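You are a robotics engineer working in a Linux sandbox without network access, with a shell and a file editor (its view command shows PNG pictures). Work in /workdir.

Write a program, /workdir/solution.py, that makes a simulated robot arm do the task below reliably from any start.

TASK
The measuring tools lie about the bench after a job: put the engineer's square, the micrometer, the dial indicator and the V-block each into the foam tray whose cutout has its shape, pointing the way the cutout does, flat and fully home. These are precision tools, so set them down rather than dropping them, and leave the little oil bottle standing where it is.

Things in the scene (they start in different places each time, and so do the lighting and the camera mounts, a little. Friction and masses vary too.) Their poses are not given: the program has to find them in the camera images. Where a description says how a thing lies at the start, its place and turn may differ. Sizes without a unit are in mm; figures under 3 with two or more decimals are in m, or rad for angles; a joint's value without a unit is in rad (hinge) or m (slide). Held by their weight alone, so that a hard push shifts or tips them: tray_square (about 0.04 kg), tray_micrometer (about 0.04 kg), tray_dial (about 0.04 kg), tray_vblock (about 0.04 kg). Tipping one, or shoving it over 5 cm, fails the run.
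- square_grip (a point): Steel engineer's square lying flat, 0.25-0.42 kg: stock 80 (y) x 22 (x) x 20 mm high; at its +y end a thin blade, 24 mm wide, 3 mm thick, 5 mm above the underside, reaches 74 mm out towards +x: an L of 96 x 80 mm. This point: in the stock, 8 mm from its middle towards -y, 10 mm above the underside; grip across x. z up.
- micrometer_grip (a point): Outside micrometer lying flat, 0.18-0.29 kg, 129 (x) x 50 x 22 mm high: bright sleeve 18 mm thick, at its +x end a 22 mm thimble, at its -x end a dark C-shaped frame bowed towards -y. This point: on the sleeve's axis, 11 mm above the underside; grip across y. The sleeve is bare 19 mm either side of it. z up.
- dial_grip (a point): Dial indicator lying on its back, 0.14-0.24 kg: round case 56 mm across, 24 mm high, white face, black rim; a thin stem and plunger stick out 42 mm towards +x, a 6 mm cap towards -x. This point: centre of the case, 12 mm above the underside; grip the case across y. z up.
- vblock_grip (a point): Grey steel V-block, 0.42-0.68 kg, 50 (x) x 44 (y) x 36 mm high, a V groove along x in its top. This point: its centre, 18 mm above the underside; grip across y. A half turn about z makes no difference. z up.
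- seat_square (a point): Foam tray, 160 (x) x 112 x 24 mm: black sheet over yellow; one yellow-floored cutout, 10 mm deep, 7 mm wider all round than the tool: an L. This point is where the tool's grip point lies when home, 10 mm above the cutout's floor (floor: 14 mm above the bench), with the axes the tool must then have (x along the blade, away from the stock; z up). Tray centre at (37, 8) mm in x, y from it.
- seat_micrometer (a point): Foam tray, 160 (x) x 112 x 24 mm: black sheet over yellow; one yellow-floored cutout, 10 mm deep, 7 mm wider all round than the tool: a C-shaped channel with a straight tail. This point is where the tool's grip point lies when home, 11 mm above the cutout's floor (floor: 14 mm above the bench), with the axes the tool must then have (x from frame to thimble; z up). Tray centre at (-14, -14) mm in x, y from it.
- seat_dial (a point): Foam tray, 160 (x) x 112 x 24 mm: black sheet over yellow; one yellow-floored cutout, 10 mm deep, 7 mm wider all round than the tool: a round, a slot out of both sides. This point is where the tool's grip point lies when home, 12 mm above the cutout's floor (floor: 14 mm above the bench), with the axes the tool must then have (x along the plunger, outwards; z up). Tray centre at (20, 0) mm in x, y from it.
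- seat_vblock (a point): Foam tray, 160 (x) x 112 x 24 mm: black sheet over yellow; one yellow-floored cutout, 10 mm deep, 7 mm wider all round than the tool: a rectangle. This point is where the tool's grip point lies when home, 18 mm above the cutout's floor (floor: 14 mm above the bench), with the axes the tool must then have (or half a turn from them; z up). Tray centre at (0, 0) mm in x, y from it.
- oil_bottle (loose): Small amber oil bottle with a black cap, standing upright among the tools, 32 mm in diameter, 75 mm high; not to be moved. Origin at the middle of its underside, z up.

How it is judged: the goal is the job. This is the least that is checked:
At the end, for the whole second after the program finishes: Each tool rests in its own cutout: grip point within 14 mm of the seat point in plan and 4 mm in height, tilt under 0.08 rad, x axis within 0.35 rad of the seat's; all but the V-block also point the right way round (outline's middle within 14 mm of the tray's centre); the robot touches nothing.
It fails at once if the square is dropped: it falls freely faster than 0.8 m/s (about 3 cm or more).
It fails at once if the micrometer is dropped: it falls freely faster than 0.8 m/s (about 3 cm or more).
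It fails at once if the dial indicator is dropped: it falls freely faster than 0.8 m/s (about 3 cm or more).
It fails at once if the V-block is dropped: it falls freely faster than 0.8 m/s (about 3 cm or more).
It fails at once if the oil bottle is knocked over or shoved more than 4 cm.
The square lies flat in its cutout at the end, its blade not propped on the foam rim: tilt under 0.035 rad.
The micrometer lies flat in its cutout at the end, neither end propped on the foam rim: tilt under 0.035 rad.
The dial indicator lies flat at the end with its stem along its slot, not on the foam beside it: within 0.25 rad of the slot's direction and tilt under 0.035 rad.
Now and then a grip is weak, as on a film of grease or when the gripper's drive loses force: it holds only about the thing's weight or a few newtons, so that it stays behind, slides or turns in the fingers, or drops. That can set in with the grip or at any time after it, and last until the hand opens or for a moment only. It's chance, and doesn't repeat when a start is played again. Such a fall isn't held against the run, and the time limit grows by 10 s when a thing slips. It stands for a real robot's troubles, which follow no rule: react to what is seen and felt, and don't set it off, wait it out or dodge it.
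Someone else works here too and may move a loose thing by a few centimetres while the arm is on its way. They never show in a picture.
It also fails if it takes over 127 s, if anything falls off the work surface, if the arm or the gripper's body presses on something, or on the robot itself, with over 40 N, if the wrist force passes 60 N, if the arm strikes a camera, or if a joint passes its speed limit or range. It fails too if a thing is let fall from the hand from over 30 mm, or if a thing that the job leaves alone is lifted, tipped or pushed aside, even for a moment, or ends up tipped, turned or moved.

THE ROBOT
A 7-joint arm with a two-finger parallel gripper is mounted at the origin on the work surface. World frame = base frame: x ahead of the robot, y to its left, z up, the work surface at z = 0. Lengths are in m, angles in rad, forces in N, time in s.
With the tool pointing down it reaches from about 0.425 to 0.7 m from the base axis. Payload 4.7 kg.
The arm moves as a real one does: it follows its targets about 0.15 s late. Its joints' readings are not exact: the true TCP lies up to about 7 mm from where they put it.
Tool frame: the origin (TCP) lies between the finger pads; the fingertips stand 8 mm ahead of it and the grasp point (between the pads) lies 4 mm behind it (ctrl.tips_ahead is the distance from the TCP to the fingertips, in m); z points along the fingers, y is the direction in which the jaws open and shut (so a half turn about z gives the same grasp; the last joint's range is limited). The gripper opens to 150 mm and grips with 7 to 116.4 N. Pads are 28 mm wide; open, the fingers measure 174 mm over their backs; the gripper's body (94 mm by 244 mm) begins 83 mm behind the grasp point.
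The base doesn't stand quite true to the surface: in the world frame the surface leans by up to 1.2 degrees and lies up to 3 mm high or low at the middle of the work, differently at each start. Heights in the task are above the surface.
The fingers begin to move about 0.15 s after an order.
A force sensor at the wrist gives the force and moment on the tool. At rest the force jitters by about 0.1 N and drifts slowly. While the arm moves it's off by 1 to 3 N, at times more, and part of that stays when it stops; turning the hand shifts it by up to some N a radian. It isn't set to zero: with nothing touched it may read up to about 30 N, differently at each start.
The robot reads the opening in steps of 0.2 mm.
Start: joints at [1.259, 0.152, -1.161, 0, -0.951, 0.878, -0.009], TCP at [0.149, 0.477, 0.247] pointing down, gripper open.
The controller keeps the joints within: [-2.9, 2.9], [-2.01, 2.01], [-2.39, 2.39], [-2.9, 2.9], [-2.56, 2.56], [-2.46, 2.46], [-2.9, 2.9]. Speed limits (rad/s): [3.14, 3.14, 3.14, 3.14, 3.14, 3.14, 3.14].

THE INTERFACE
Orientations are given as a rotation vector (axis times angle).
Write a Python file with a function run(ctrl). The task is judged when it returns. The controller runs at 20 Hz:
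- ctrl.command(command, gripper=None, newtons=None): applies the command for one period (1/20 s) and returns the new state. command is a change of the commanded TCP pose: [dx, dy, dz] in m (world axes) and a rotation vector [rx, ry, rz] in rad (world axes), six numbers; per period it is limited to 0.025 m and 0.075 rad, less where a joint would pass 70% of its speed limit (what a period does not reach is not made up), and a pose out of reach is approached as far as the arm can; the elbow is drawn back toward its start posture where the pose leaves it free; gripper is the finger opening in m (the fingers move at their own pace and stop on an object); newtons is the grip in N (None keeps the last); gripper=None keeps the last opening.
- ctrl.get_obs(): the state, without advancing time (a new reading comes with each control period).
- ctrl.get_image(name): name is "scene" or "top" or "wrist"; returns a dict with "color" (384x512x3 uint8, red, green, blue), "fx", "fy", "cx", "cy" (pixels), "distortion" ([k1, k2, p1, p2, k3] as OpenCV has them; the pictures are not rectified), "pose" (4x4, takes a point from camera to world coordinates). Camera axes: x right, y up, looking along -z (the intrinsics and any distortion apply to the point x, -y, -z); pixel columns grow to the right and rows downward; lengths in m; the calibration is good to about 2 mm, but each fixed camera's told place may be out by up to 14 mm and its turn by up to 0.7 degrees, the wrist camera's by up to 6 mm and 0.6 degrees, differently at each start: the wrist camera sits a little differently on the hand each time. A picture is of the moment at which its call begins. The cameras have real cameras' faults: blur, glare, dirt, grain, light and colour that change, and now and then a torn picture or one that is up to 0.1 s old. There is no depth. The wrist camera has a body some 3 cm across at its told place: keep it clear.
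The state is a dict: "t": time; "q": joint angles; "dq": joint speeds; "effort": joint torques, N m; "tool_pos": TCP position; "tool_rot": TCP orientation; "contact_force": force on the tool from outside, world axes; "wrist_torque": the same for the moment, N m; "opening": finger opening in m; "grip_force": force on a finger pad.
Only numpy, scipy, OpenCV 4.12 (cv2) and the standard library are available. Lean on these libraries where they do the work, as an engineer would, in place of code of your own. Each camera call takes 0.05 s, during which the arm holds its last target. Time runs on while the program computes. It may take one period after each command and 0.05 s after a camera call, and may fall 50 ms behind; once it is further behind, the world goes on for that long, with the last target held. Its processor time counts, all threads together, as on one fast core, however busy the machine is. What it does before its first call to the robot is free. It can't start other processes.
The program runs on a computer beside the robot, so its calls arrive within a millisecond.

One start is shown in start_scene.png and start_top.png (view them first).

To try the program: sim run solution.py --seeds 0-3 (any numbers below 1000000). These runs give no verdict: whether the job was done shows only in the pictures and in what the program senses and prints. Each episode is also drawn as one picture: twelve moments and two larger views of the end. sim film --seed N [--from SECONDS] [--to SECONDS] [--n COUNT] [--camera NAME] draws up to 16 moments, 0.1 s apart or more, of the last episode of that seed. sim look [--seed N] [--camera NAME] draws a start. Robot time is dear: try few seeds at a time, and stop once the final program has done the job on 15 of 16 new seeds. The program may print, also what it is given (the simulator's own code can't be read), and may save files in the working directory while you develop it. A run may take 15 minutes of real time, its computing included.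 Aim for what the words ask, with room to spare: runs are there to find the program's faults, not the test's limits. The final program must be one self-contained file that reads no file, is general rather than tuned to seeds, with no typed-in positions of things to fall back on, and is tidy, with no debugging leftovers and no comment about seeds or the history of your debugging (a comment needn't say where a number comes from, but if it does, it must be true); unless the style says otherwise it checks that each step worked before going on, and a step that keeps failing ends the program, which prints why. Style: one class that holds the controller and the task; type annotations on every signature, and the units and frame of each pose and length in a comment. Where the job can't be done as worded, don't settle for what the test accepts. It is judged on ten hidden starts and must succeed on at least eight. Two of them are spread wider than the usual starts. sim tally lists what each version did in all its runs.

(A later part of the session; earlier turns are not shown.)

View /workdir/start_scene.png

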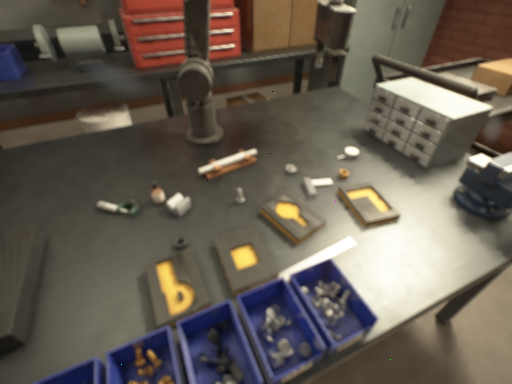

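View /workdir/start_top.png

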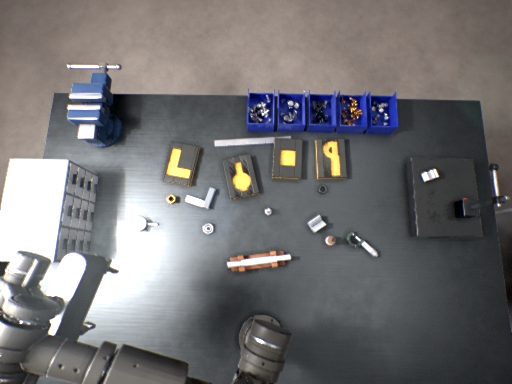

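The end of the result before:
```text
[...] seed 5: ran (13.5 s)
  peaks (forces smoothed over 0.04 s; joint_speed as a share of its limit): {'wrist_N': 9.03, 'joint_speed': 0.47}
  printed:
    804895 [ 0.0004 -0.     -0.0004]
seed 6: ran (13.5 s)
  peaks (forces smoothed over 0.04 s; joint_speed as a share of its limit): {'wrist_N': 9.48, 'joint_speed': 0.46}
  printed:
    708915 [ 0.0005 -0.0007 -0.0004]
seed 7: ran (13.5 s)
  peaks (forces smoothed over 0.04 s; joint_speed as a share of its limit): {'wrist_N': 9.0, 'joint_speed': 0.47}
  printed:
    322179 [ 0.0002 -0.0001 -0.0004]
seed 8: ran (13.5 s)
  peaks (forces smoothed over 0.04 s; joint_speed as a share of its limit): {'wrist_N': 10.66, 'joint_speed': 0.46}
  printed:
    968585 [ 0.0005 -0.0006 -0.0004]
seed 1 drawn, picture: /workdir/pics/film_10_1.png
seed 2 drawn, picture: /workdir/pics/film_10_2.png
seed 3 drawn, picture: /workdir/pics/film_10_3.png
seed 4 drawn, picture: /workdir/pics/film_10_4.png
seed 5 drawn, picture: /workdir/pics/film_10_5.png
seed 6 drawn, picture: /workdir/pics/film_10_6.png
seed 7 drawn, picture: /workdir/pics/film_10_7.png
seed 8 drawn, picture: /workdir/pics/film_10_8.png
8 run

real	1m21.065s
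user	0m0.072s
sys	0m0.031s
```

```bash
cd /workdir; i=1; for k in 199524 610138 619379 000478 804895 708915 322179 968585; do mv data/s_$k.pkl data/s$i.pkl; i=$((i+1)); done; python3 -c "
import cv2,numpy as np,pickle
from scipy.spatial.transform import Rotation as R
np.set_printoptions(precision=4,suppress=True,linewidth=150)
rows=[]
for s in range(1,9):
  ims,log=pickle.load(open(f'data/s{s}.pkl','rb'))
  rows.append(np.hstack([ims[k]['color'][...,::-1] for k in (5,9,17,21)]))
  for k in (5,17):
    im=ims[k];o=im['obs'];T=np.eye(4);T[:3,:3]=R.from_rotvec(o['tool_rot']).as_matrix();T[:3,3]=o['tool_pos']
    X=np.linalg.inv(T)@im['pose'];print(s,X[:3,3],R.from_matrix(X[:3,:3]).as_euler('xyz',True),im['fx'],im['cx'],im['cy'])
cv2.imwrite('m.png',np.vstack(rows[:4]));cv2.imwrite('m2.png',np.vstack(rows[4:]))
for o,p,r in log[20:80]: print(round(o['t'],2),o['tool_pos']-p,o['contact_force'],o['opening'],o['grip_force'])
"
```

View /workdir/m.png

View /workdir/m2.png

```text
1 [-0.083   0.0103 -0.1939] [165.0526  -0.012  -89.957 ] 369.136 256.492 195.996
1 [-0.083   0.0118 -0.1939] [165.0629  -0.0223 -90.079 ] 369.136 256.492 195.996
2 [-0.083   0.0103 -0.1939] [165.0619  -0.0134 -89.9622] 369.136 256.492 195.996
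2 [-0.0829  0.0117 -0.1939] [165.0571  -0.0099 -90.0884] 369.136 256.492 195.996
3 [-0.083   0.0114 -0.1939] [165.0572  -0.0151 -90.0617] 369.136 256.492 195.996
3 [-0.0829  0.0118 -0.1939] [165.0605  -0.022  -90.0824] 369.136 256.492 195.996
4 [-0.0831  0.0106 -0.194 ] [165.1004  -0.0184 -89.9741] 369.136 256.492 195.996
4 [-0.0831  0.0117 -0.1939] [165.064   -0.006  -90.0835] 369.136 256.492 195.996
5 [-0.083   0.0103 -0.194 ] [165.063   -0.0218 -89.9556] 369.136 256.492 195.996
5 [-0.0829  0.0117 -0.1939] [165.0575  -0.0142 -90.0891] 369.136 256.492 195.996
6 [-0.083   0.0105 -0.194 ] [165.0637  -0.0203 -89.9679] 369.136 256.492 195.996
6 [-0.083   0.0118 -0.1939] [165.0658  -0.0227 -90.0796] 369.136 256.492 195.996
7 [-0.083   0.0108 -0.194 ] [165.063   -0.02   -90.0182] 369.136 256.492 195.996
7 [-0.0829  0.0117 -0.1939] [165.0584  -0.0138 -90.0913] 369.136 256.492 195.996
8 [-0.083   0.0107 -0.1939] [165.0625  -0.0138 -89.9843] 369.136 256.492 195.996
8 [-0.083   0.0118 -0.1939] [165.0642  -0.022  -90.0774] 369.136 256.492 195.996
1.2 [-0.0117 -0.0002 -0.0071] [ 0.5777  2.6921 12.0834] 0.000546 0.0
1.25 [-0.0055 -0.0029 -0.0059] [ 0.1546  2.9566 10.6229] 0.000546 0.0
1.3 [-0.0016 -0.0044 -0.0048] [ 0.2268  2.8526 11.641 ] 0.000546 0.0
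1.35 [-0.0002 -0.0042 -0.0036] [ 0.1216  2.2504 11.8978] 0.000546 0.0
1.4 [-0.0008 -0.0021 -0.0026] [-3.5731  4.4978 11.9161] 0.000546 0.0
1.45 [-0.0012 -0.0008 -0.002 ] [-4.4962  5.7221 12.2272] 0.000546 0.0
1.5 [-0.0016  0.0002 -0.0016] [-2.5285  3.348  11.7336] 0.000546 0.0
1.55 [-0.002   0.0012 -0.0013] [-1.46    2.4872 11.7248] 0.000546 0.0
1.7 [-0.0046  0.0059 -0.0008] [-1.9612  3.5447 11.8538] 0.000546 0.0
1.75 [-0.0089  0.0133 -0.0007] [-2.867   5.1019 12.0156] 0.000546 0.0
1.8 [-0.0141  0.0229 -0.0007] [-3.3477  5.6477 12.3278] 0.000546 0.0
1.85 [-0.0191  0.0333 -0.0008] [-4.5618  6.0144 11.42  ] 0.000546 0.0
1.9 [-0.0231  0.0431 -0.0004] [-2.7134  6.1681 10.9799] 0.000546 0.0
1.95 [-0.0261  0.051   0.0005] [-2.6059  5.5887 12.4417] 0.000546 0.0
2.0 [-0.028   0.0564  0.001 ] [-3.0105  6.4229 11.718 ] 0.000546 0.0
2.05 [-0.0288  0.0584  0.0011] [-3.2302  4.8821  9.5514] 0.000546 0.0
2.1 [-0.0279  0.0572  0.001 ] [-2.3605  5.883   9.4638] 0.000546 0.0
2.15 [-0.0253  0.0529  0.001 ] [-0.9192  3.2954 11.2595] 0.000546 0.0
2.2 [-0.0217  0.0448  0.0009] [-1.2575  4.0979 11.7728] 0.000546 0.0
2.25 [-0.0166  0.0323  0.0006] [-0.8665  5.3867 12.0279] 0.000546 0.0
2.3 [-0.0091  0.0148 -0.0004] [-0.6473  2.9496 12.2681] 0.000546 0.0
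2.35 [-0.0036  0.0029 -0.001 ] [ 1.1373 -1.0484 11.3347] 0.000546 0.0
2.4 [-0.001  -0.0016 -0.0008] [-0.9629  3.9901 11.3495] 0.000546 0.0
2.45 [ 0.0005 -0.0042 -0.0007] [-1.2918  3.3096 11.696 ] 0.000546 0.0
2.5 [ 0.001  -0.0046 -0.0006] [-1.6983  3.5922 11.7099] 0.000546 0.0
2.55 [ 0.0004 -0.0024 -0.0004] [-3.8593  8.595  11.9054] 0.000546 0.0
2.6 [ 0.0001 -0.0013 -0.0005] [-2.9803  6.0412 11.4584] 0.000546 0.0
2.65 [-0.0001 -0.0003 -0.0004] [-2.486   3.9959 11.3737] 0.000546 0.0
2.8 [-0.0014  0.0044 -0.0004] [-1.9417  4.4516 11.9593] 0.000546 0.0
2.85 [-0.003   0.0128 -0.0004] [-2.6311  4.527  11.7381] 0.000546 0.0
2.9 [-0.0054  0.0259 -0.0004] [-3.7574  7.2541 11.4161] 0.000546 0.0
2.95 [-0.0071  0.0392 -0.0004] [-3.5285  9.4364 11.2391] 0.000546 0.0
3.0 [-0.0074  0.0493 -0.0001] [-2.9947  5.7579 10.4404] 0.000546 0.0
3.05 [-0.0073  0.0581  0.0006] [-5.0113  5.7619 11.988 ] 0.000546 0.0
3.1 [-0.0073  0.0639  0.0011] [-2.6906  5.1745 13.0647] 0.000546 0.0
3.15 [-0.0073  0.0659  0.0011] [-2.8263  7.5322 11.6162] 0.000546 0.0
3.2 [-0.0068  0.0646  0.0011] [-1.6854  7.6591 11.2575] 0.000546 0.0
3.25 [-0.0058  0.0597  0.001 ] [-1.384   5.8044 10.3113] 0.000546 0.0
3.3 [-0.0049  0.0508  0.0009] [-2.1208  6.7859 10.6596] 0.000546 0.0
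3.35 [-0.0041  0.0371  0.0007] [-0.8077  5.6295 11.2123] 0.000546 0.0
3.4 [-0.0029  0.0178 -0.0004] [-1.6481  2.5447 11.7453] 0.000546 0.0
3.45 [-0.0019  0.0062 -0.0009] [-2.6854  3.4242 10.935 ] 0.000546 0.0
3.5 [-0.0011  0.0015 -0.0008] [-2.3431  4.8444 11.5642] 0.000546 0.0
3.55 [-0.0006 -0.0012 -0.0007] [-1.9658  5.1813 11.549 ] 0.000546 0.0
3.6 [-0.0004 -0.0015 -0.0005] [-1.9902  5.0148 11.8885] 0.000546 0.0
3.65 [-0.0002 -0.0005 -0.0005] [-2.0282  6.2363 11.8571] 0.000546 0.0
3.7 [-0.0002  0.0001 -0.0004] [-1.867   6.6445 11.7388] 0.000546 0.0
3.75 [-0.0001  0.0004 -0.0004] [-1.712   6.7697 11.5964] 0.000546 0.0
3.9 [ 0.0001  0.0031 -0.0004] [-1.854   6.7489 11.5884] 0.000546 0.0
3.95 [ 0.0015  0.0112 -0.0004] [-1.7947  6.8118 11.5747] 0.000546 0.0
4.0 [ 0.0037  0.0239 -0.0004] [-2.0755  6.9104 11.6871] 0.000546 0.0
4.05 [ 0.0066  0.0404 -0.0004] [-2.0499 11.6989 11.6199] 0.000546 0.0
4.1 [ 0.0099  0.0527 -0.0001] [-1.744  13.0604 10.0357] 0.000546 0.0
4.15 [0.0131 0.0591 0.0007] [-1.9388  5.917  12.1097] 0.000546 0.0
4.2 [0.0153 0.0651 0.0011] [-2.8247  9.107  11.9322] 0.000546 0.0
4.25 [0.016  0.0671 0.0011] [-1.3714  7.7885 10.9849] 0.000546 0.0
4.3 [0.0161 0.0655 0.0011] [-1.6579  6.5283 11.3019] 0.000546 0.0
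4.35 [0.0154 0.0606 0.001 ] [-2.0101  7.7891 11.0641] 0.000546 0.0
4.4 [0.0133 0.0519 0.0009] [-1.3564  7.91   11.9078] 0.000546 0.0
4.45 [0.0096 0.0387 0.0007] [-0.5449  6.5057 12.969 ] 0.000546 0.0
```

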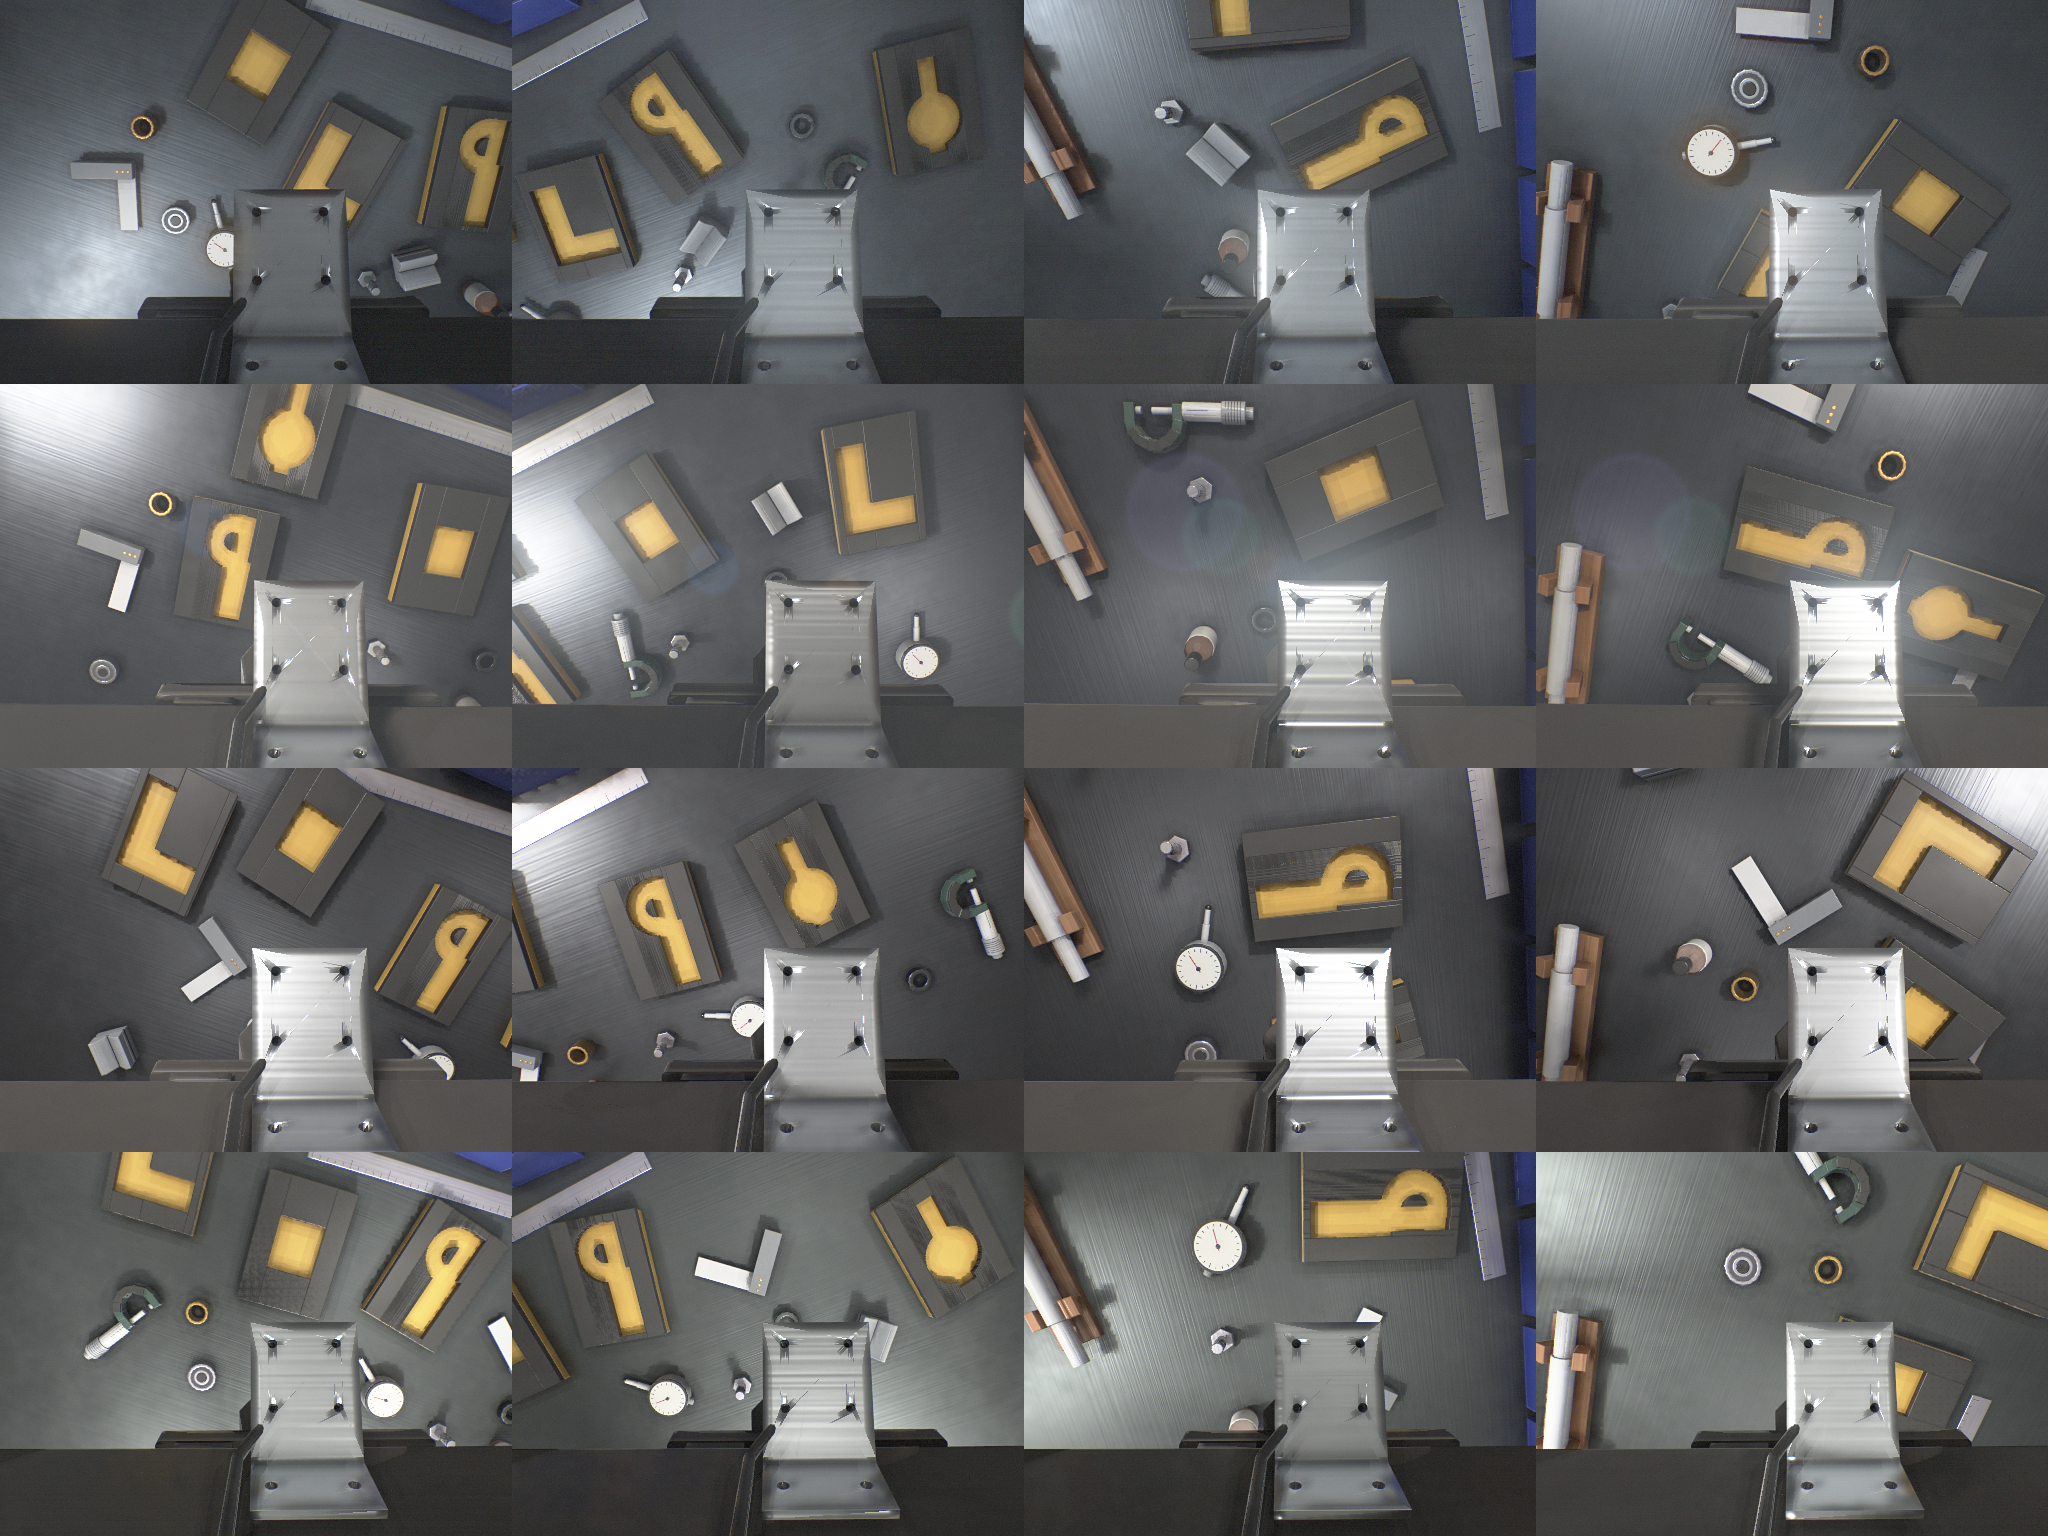

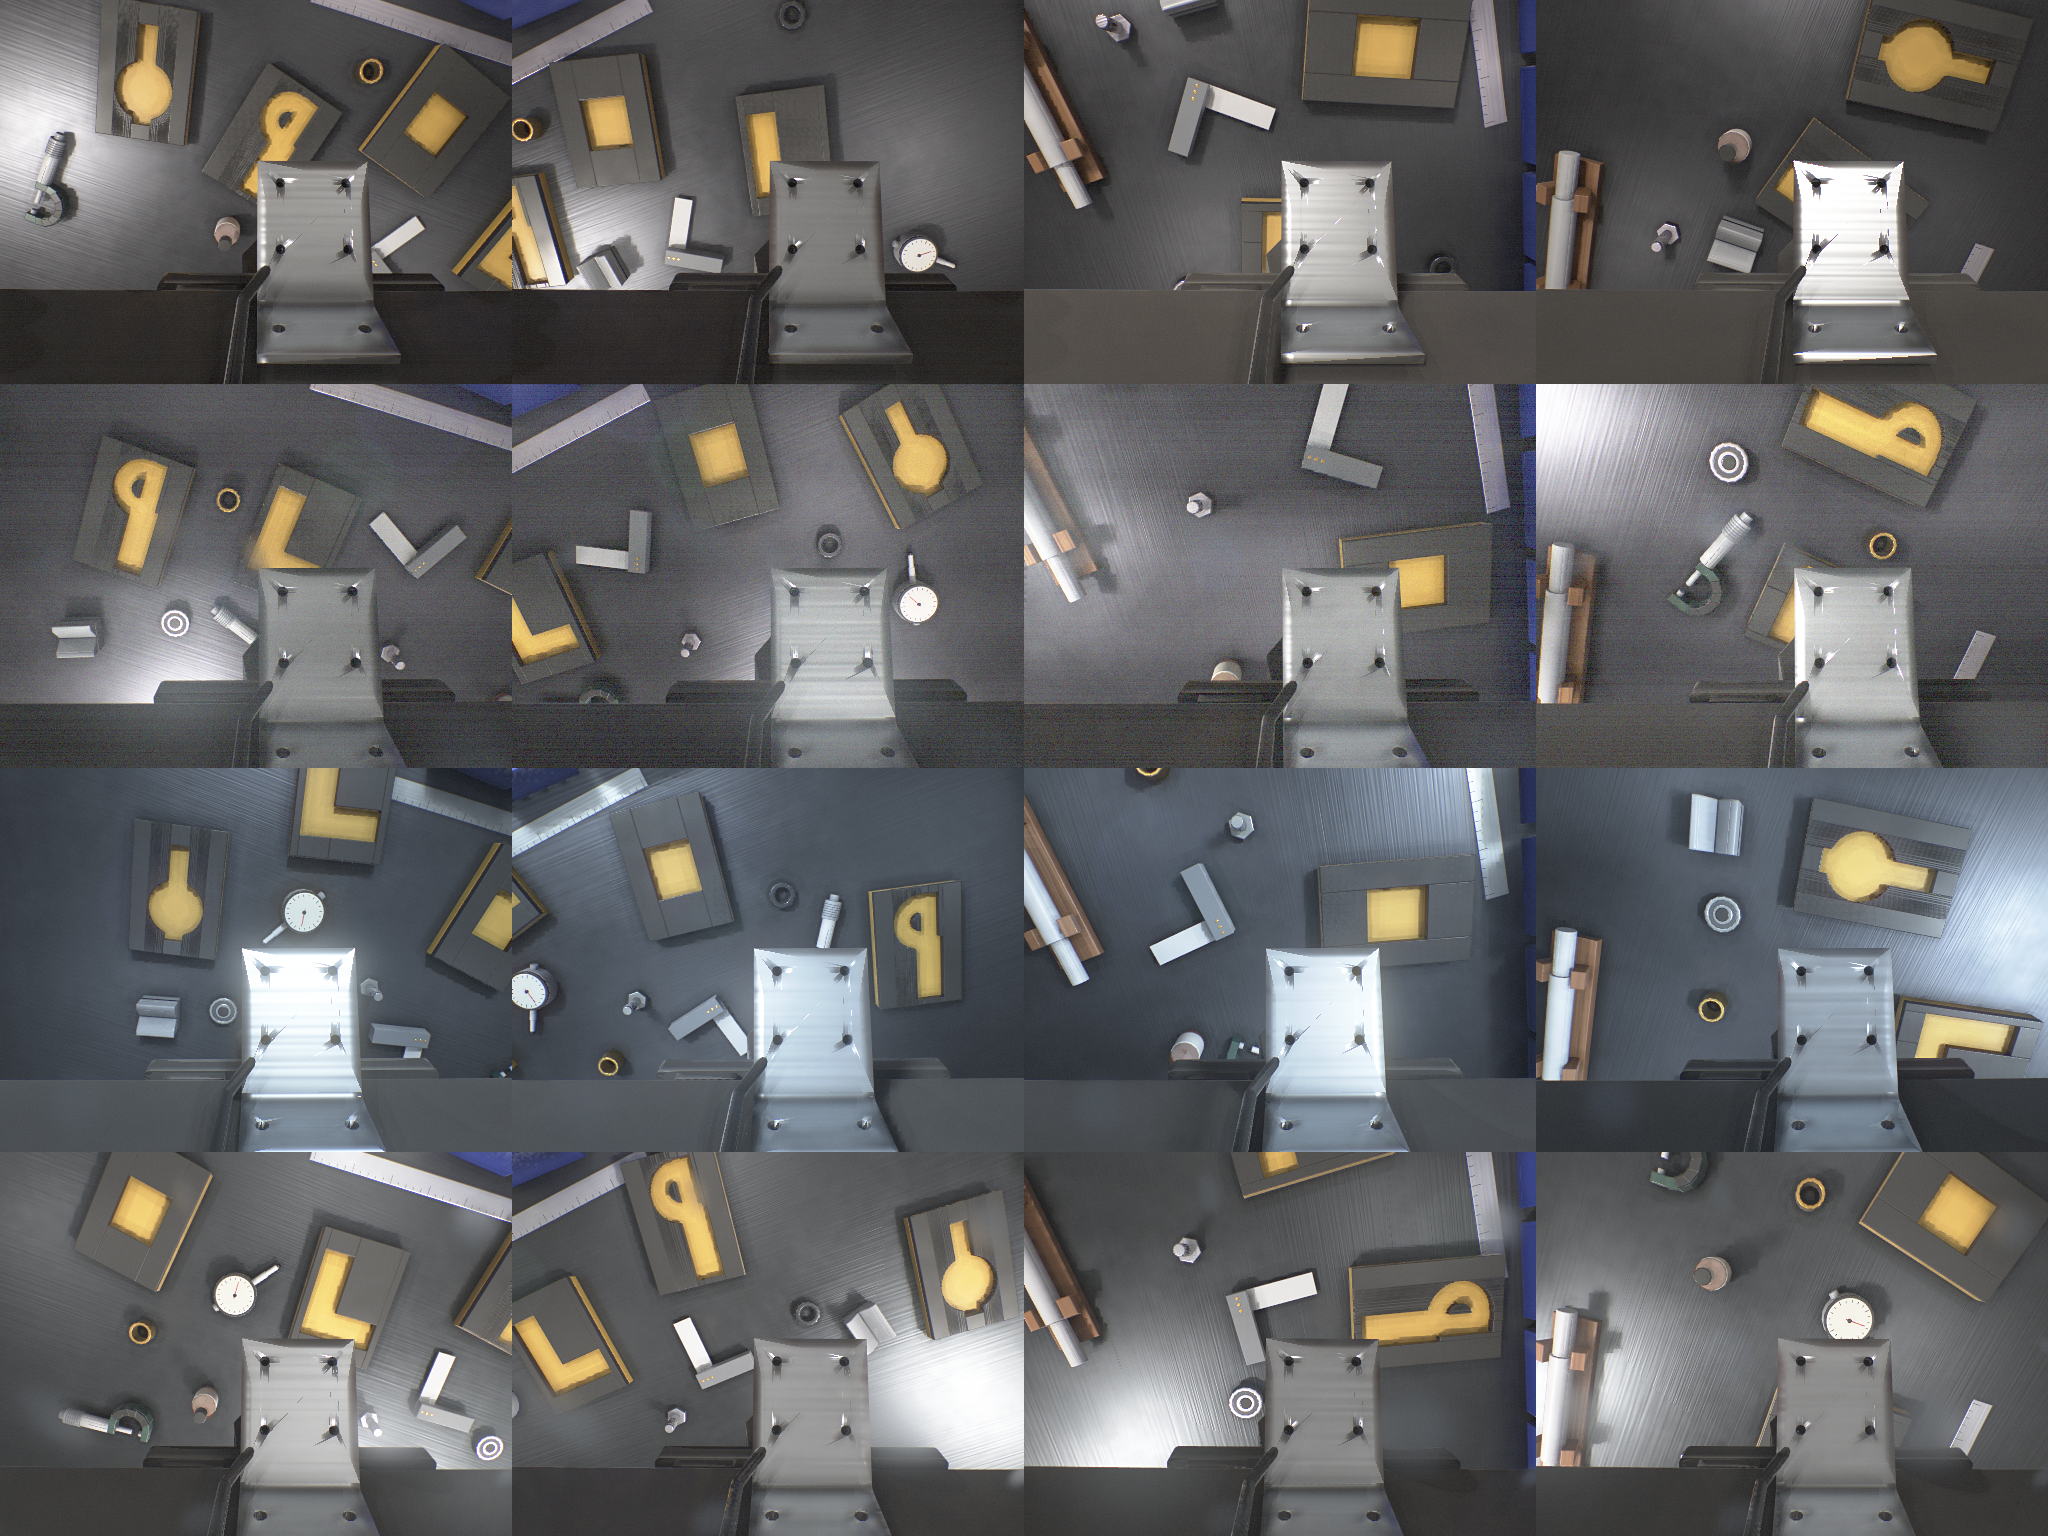

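```bash
cd /workdir; cat > dev.py <<'E'
import cv2,numpy as np,pickle
from scipy.spatial.transform import Rotation as R
np.set_printoptions(precision=4,suppress=True,linewidth=170)
def load(s): return pickle.load(open(f'data/s{s}.pkl','rb'))
def KD(im): return np.array([[im['fx'],0,im['cx']],[0,im['fy'],im['cy']],[0,0,1]]),im['distortion']
def proj(im,P):
    K,D=KD(im);T=im['pose']@np.diag([1,-1,-1,1]);C=(P-T[:3,3])@T[:3,:3]
    return cv2.projectPoints(C.reshape(-1,3),np.zeros(3),np.zeros(3),K,D)[0].reshape(P.shape[:-1]+(2,))
def back(im,uv,z):
    K,D=KD(im);T=im['pose']@np.diag([1,-1,-1,1]);d=T[:3,:3]@np.r_[cv2.undistortPoints(np.array([[uv]],float),K,D)[0,0],1]
    return T[:3,3]+d*(z-T[2,3])/d[2]
E
cat > t.py <<'E'
from dev import *
def patch(s,k,a,b,z,off=0):
    im=load(s)[0][k];A=back(im,a,z);B=back(im,b,z);ex=(B-A)/np.linalg.norm(B-A);ey=np.cross([0,0,1],ex)
    x,y=np.meshgrid(np.arange(-100,100,.25),np.arange(70,-70,-.25))
    uv=proj(im,A+(x[...,None]*ex+y[...,None]*ey)/1e3).astype('f4')
    I=cv2.remap(im['color'][...,::-1].copy(),uv,None,cv2.INTER_CUBIC)
    for g in range(-100,100,10):
      for h in range(-60,70,10): cv2.circle(I,((g+100)*4,(70-h)*4),3 if g==0 or h==0 else 1,(0,0,255),-1)
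    return I
L=[patch(2,17,(1203-1024,412-384),(1250-1024,413-384),.011),patch(6,21,(1723-1536,547-384),(1748-1536,515-384),.011),
patch(4,17,(1218-1024,1247-1152),(1244-1024,1189-1152),.012),patch(5,21,(1917-1536,59),(1988-1536,71),.02),
patch(3,17,(1297-1024,900-768),(1258-1024,903-768),.02),patch(7,21,(1716-1536,824-768),(1715-1536,850-768),.036)]
cv2.imwrite('m.png',np.vstack([np.hstack(L[i:i+2]) for i in (0,2,4)]))
ims,_=load(1)
for k in range(3,23):
    im=ims[k];o=im['obs'];T=np.eye(4);T[:3,:3]=R.from_rotvec(o['tool_rot']).as_matrix();T[:3,3]=o['tool_pos']
    X=np.linalg.inv(T)@im['pose'];print(X[:3,3],R.from_matrix(X[:3,:3]).as_euler('xyz',True),o['tool_pos'],im['pose'][:3,3])
E
python3 t.py
```

View /workdir/m.png

```text
[-0.083   0.0098 -0.1937] [165.0685  -0.0107 -89.9249] [0.4168 0.3575 0.299 ] [0.4741 0.419  0.4925]
[-0.0831  0.0115 -0.1938] [165.0989  -0.0103 -90.0801] [0.4165 0.3576 0.2991] [0.4728 0.4205 0.4927]
[-0.083   0.0103 -0.1939] [165.0526  -0.012  -89.957 ] [0.5154 0.1898 0.2996] [0.5902 0.2281 0.4933]
[-0.083   0.0104 -0.194 ] [165.0568  -0.0208 -89.9661] [0.5151 0.1909 0.2996] [0.5897 0.2295 0.4934]
[-0.083   0.0113 -0.194 ] [165.0655  -0.0201 -90.0676] [0.55   0.0008 0.2996] [0.6329 0.0119 0.4936]
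[-0.083   0.0116 -0.194 ] [165.068   -0.0177 -90.0891] [0.55   0.001  0.2996] [0.633  0.0123 0.4936]
[-0.083   0.0118 -0.1939] [165.0607  -0.0181 -90.1074] [ 0.5169 -0.1875  0.2996] [ 0.5988 -0.205   0.4936]
[-0.083   0.0119 -0.194 ] [165.0644  -0.0192 -90.1121] [ 0.5169 -0.1876  0.2996] [ 0.5988 -0.2051  0.4936]
[-0.083   0.012  -0.1939] [165.0584  -0.02   -90.1245] [ 0.4214 -0.3531  0.2996] [ 0.4924 -0.3975  0.4936]
[-0.083   0.0121 -0.194 ] [165.0623  -0.0188 -90.1378] [ 0.4212 -0.3534  0.2996] [ 0.4923 -0.3977  0.4936]
[-0.083   0.0115 -0.194 ] [165.0631  -0.0078 -90.1076] [ 0.3706 -0.38    0.2199] [ 0.4216 -0.3138  0.414 ]
[-0.083   0.0116 -0.194 ] [165.0633  -0.0093 -90.107 ] [ 0.3704 -0.3799  0.2198] [ 0.4214 -0.3136  0.4139]
[-0.0834  0.0122 -0.1939] [165.0641  -0.0339 -90.1522] [ 0.4644 -0.2528  0.2192] [ 0.4937 -0.1738  0.4131]
[-0.0834  0.0121 -0.1939] [165.0631  -0.0282 -90.1528] [ 0.4644 -0.2533  0.2192] [ 0.4939 -0.1744  0.4132]
[-0.083   0.0118 -0.1939] [165.0629  -0.0223 -90.079 ] [ 0.5194 -0.1053  0.2196] [ 0.5245 -0.0214  0.4134]
[-0.083   0.0117 -0.1939] [165.0634  -0.0196 -90.0842] [ 0.5194 -0.1053  0.2196] [ 0.5245 -0.0214  0.4134]
[-0.0831  0.0118 -0.1939] [165.0653  -0.0215 -90.1102] [0.5272 0.0531 0.2196] [0.5072 0.1345 0.4135]
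[-0.083   0.0118 -0.194 ] [165.0607  -0.0184 -90.0971] [0.5273 0.0532 0.2195] [0.5073 0.1345 0.4135]
[-0.083   0.0118 -0.1939] [165.0592  -0.0197 -90.098 ] [0.4883 0.2064 0.2196] [0.4452 0.2783 0.4135]
[-0.083   0.0118 -0.194 ] [165.0624  -0.0186 -90.0974] [0.4883 0.2065 0.2196] [0.4452 0.2784 0.4135]
```

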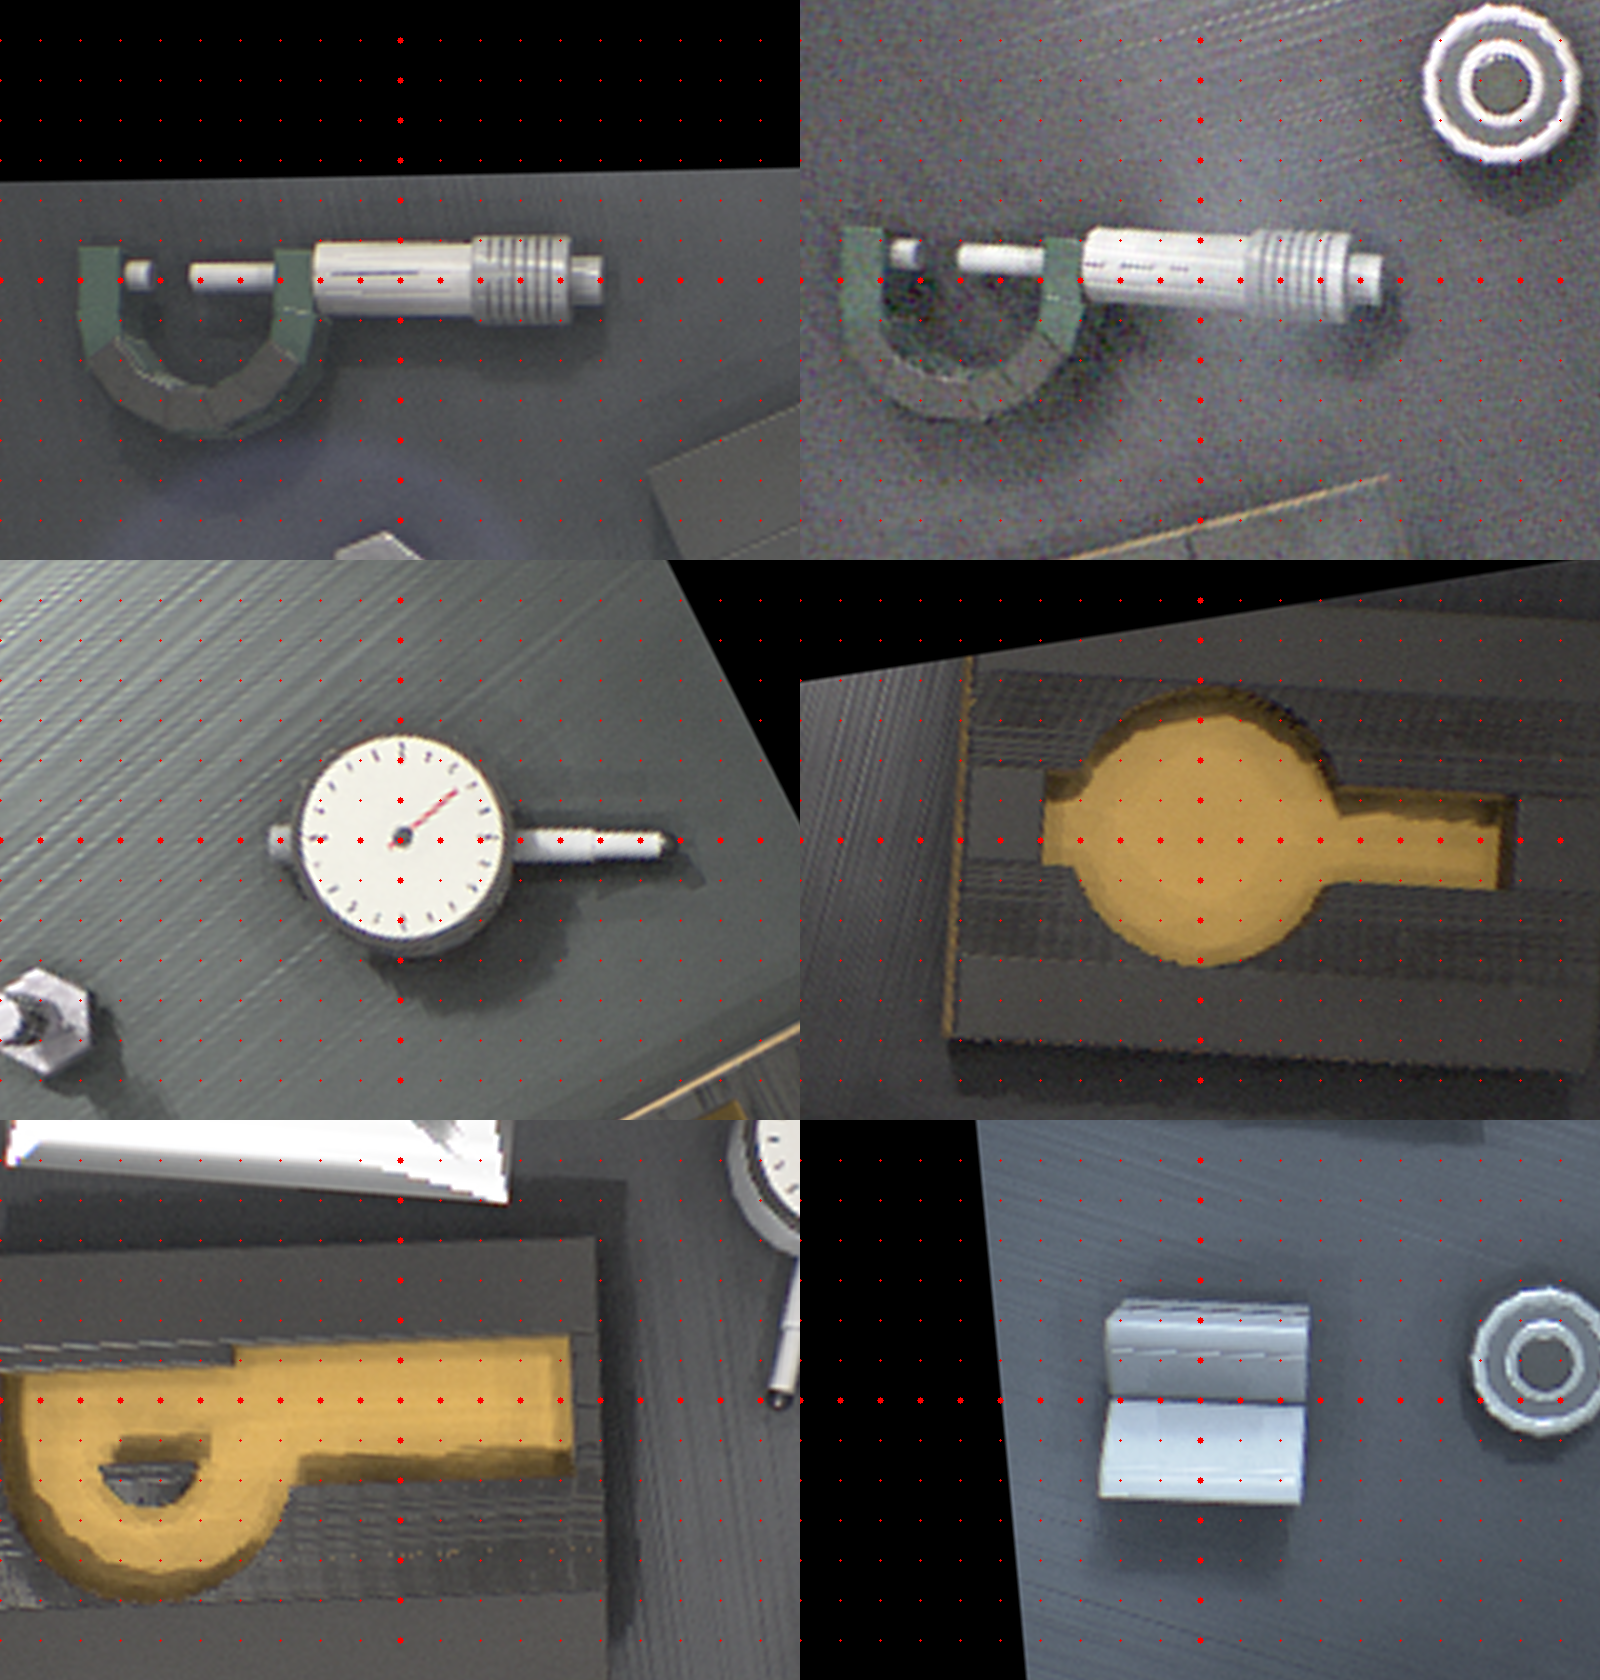

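```bash
cd /workdir; cat > probe2.py <<'E'
import numpy as np, cv2, pickle, time, os
from scipy.spatial.transform import Rotation as R
np.set_printoptions(precision=4,suppress=True,linewidth=150)
def down(yaw): return R.from_euler('z',yaw)*R.from_euler('x',np.pi)
def run(ctrl):
    o=ctrl.get_obs(); 
    S={'p':np.array([0.149,0.477,0.247]),'r':down(np.arctan2(.477,.149)+np.pi)}
    log=[];ims=[]
    def move(p,r,v=0.48,w=1.4,g=None):
        p=np.array(p);p0=S['p'].copy();r0=S['r'];dr=(r*r0.inv()).as_rotvec()
        T=max(1.9*np.linalg.norm(p-p0)/v,1.9*np.linalg.norm(dr)/w,0.6);n=int(T*20)+1
        for i in range(1,n+8):
            s=min(i/n,1);s=s**3*(10-15*s+6*s*s)
            pn=p0+s*(p-p0);rn=R.from_rotvec(dr*s)*r0
            o=ctrl.command(np.r_[pn-S['p'],(rn*S['r'].inv()).as_rotvec()],g)
            S['p'],S['r']=pn,rn;log.append((o,pn,rn.as_rotvec()))
        print(round(o['t'],2),p,o['tool_pos']-p,(R.from_rotvec(o['tool_rot'])*r.inv()).as_rotvec(),o['q'],o['contact_force'])
    def snap(n):
        im=ctrl.get_image(n);im['obs']=ctrl.get_obs();im['name']=n;ims.append(im)
    move([.55,.1,.3],down(np.pi),g=0.06)
    move([.72,-.1,.42],down(np.pi-.4),g=0.06)
    for i in range(6):snap('scene')
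    snap('wrist')
    move([.72,-.1,.42],down(np.pi/2-.4))
    for i in range(6):snap('scene')
    move([.76,-.1,.12],down(np.pi))
    move([.35,-.15,.12],down(np.pi))
    move([.30,-.15,.12],down(np.pi))
    move([.38,-.33,.018],down(np.pi-.7))
    f0=ctrl.get_obs()['contact_force']
    for i in range(80):
        o=ctrl.command([0,0,-.0004,0,0,0]);S['p'][2]-=.0004
        f=o['contact_force']-f0
        if i%4==0 or abs(f[2])>1:print(round(S['p'][2],4),o['tool_pos'],f)
        if f[2]>4:break
    for i in range(8):
        o=ctrl.command([0,0,0,0,0,0]);print('h',o['tool_pos'],o['contact_force']-f0)
    snap('wrist')
    move([.38,-.33,.02],down(np.pi-.7))
    for i in range(16):
        o=ctrl.command([0,0,0,0,0,0],0.0,30);print(round(o['opening'],4),round(o['grip_force'],1),end='|')
    pickle.dump((ims,log),open(f'data/probe2.pkl','wb'))
E
sim run probe2.py --seeds 1; python3 -c "
from dev import *
ims,log=pickle.load(open('data/probe2.pkl','rb'))
A=[np.mean([i['color'][...,::-1] for i in ims[k:k+6]],0).astype('u1') for k in (0,7)]
A=[cv2.resize(a[:300,100:400],None,fx=3,fy=3,interpolation=cv2.INTER_CUBIC) for a in A]
cv2.imwrite('m.png',np.hstack(A))"
```

View /workdir/m.png

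```text
seed 1: stopped at 14.02 s: joint 7 passed its speed limit (14.02 s)
  peaks (forces smoothed over 0.04 s; joint_speed as a share of its limit): {'wrist_N': 52.02, 'joint_speed': 1.43}
  printed:
    2.55 [0.55 0.1  0.3 ] [-0.0019 -0.0017 -0.0006] [-0.0009  0.0057 -0.0029] [ 0.1691  0.3417 -0.8303  0.0001 -0.8883  1.0871  0.1721] [-5.0076 -9.316  -1.9009]
    4.05 [ 0.72 -0.1   0.42] [-0.0508  0.0493 -0.0387] [-0.0032 -0.0163  0.0955] [-0.0819  0.932   0.0004 -0.0013 -0.0011  2.1923  0.2219] [-5.0425 -7.8281 -1.6536]
    6.9 [ 0.72 -0.1   0.42] [-0.0539  0.0486 -0.0406] [-0.0183 -0.0018  0.0923] [-0.0744  0.935   0.0004 -0.0223 -0.0011  2.2018  1.7909] [-3.613  -2.3585 -1.888 ]
    10.25 [ 0.76 -0.1   0.12] [-0.0556  0.0487 -0.0429] [ 0.0075 -0.0134  0.0963] [-0.0844  0.7336 -0.8607  0.0092 -0.4746  1.0603 -0.1811] [-3.1621 -9.7629 -1.4009]
    12.25 [ 0.35 -0.15  0.12] [-0.0535  0.0475 -0.0404] [ 0.007  -0.0194  0.0902] [-0.3675 -0.3734 -2.021   0.0142 -0.9276  0.5514 -0.459 ] [-3.3754 -9.55   -1.6234]
    13.25 [ 0.3  -0.15  0.12] [-0.054   0.0489 -0.0413] [ 0.0071 -0.0171  0.0953] [-0.4314 -0.5179 -2.1052  0.0142 -1.0215  0.521  -0.5271] [-3.3301 -9.4623 -1.4009]
seed 1 drawn, picture: /workdir/pics/film_11_1.png
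1 run
Traceback (most recent call last):
  File "<string>", line 3, in <module>
    ims,log=pickle.load(open('data/probe2.pkl','rb'))
                        ~~~~^^^^^^^^^^^^^^^^^^^^^^^^
FileNotFoundError: [Errno 2] No such file or directory: 'data/probe2.pkl'
```

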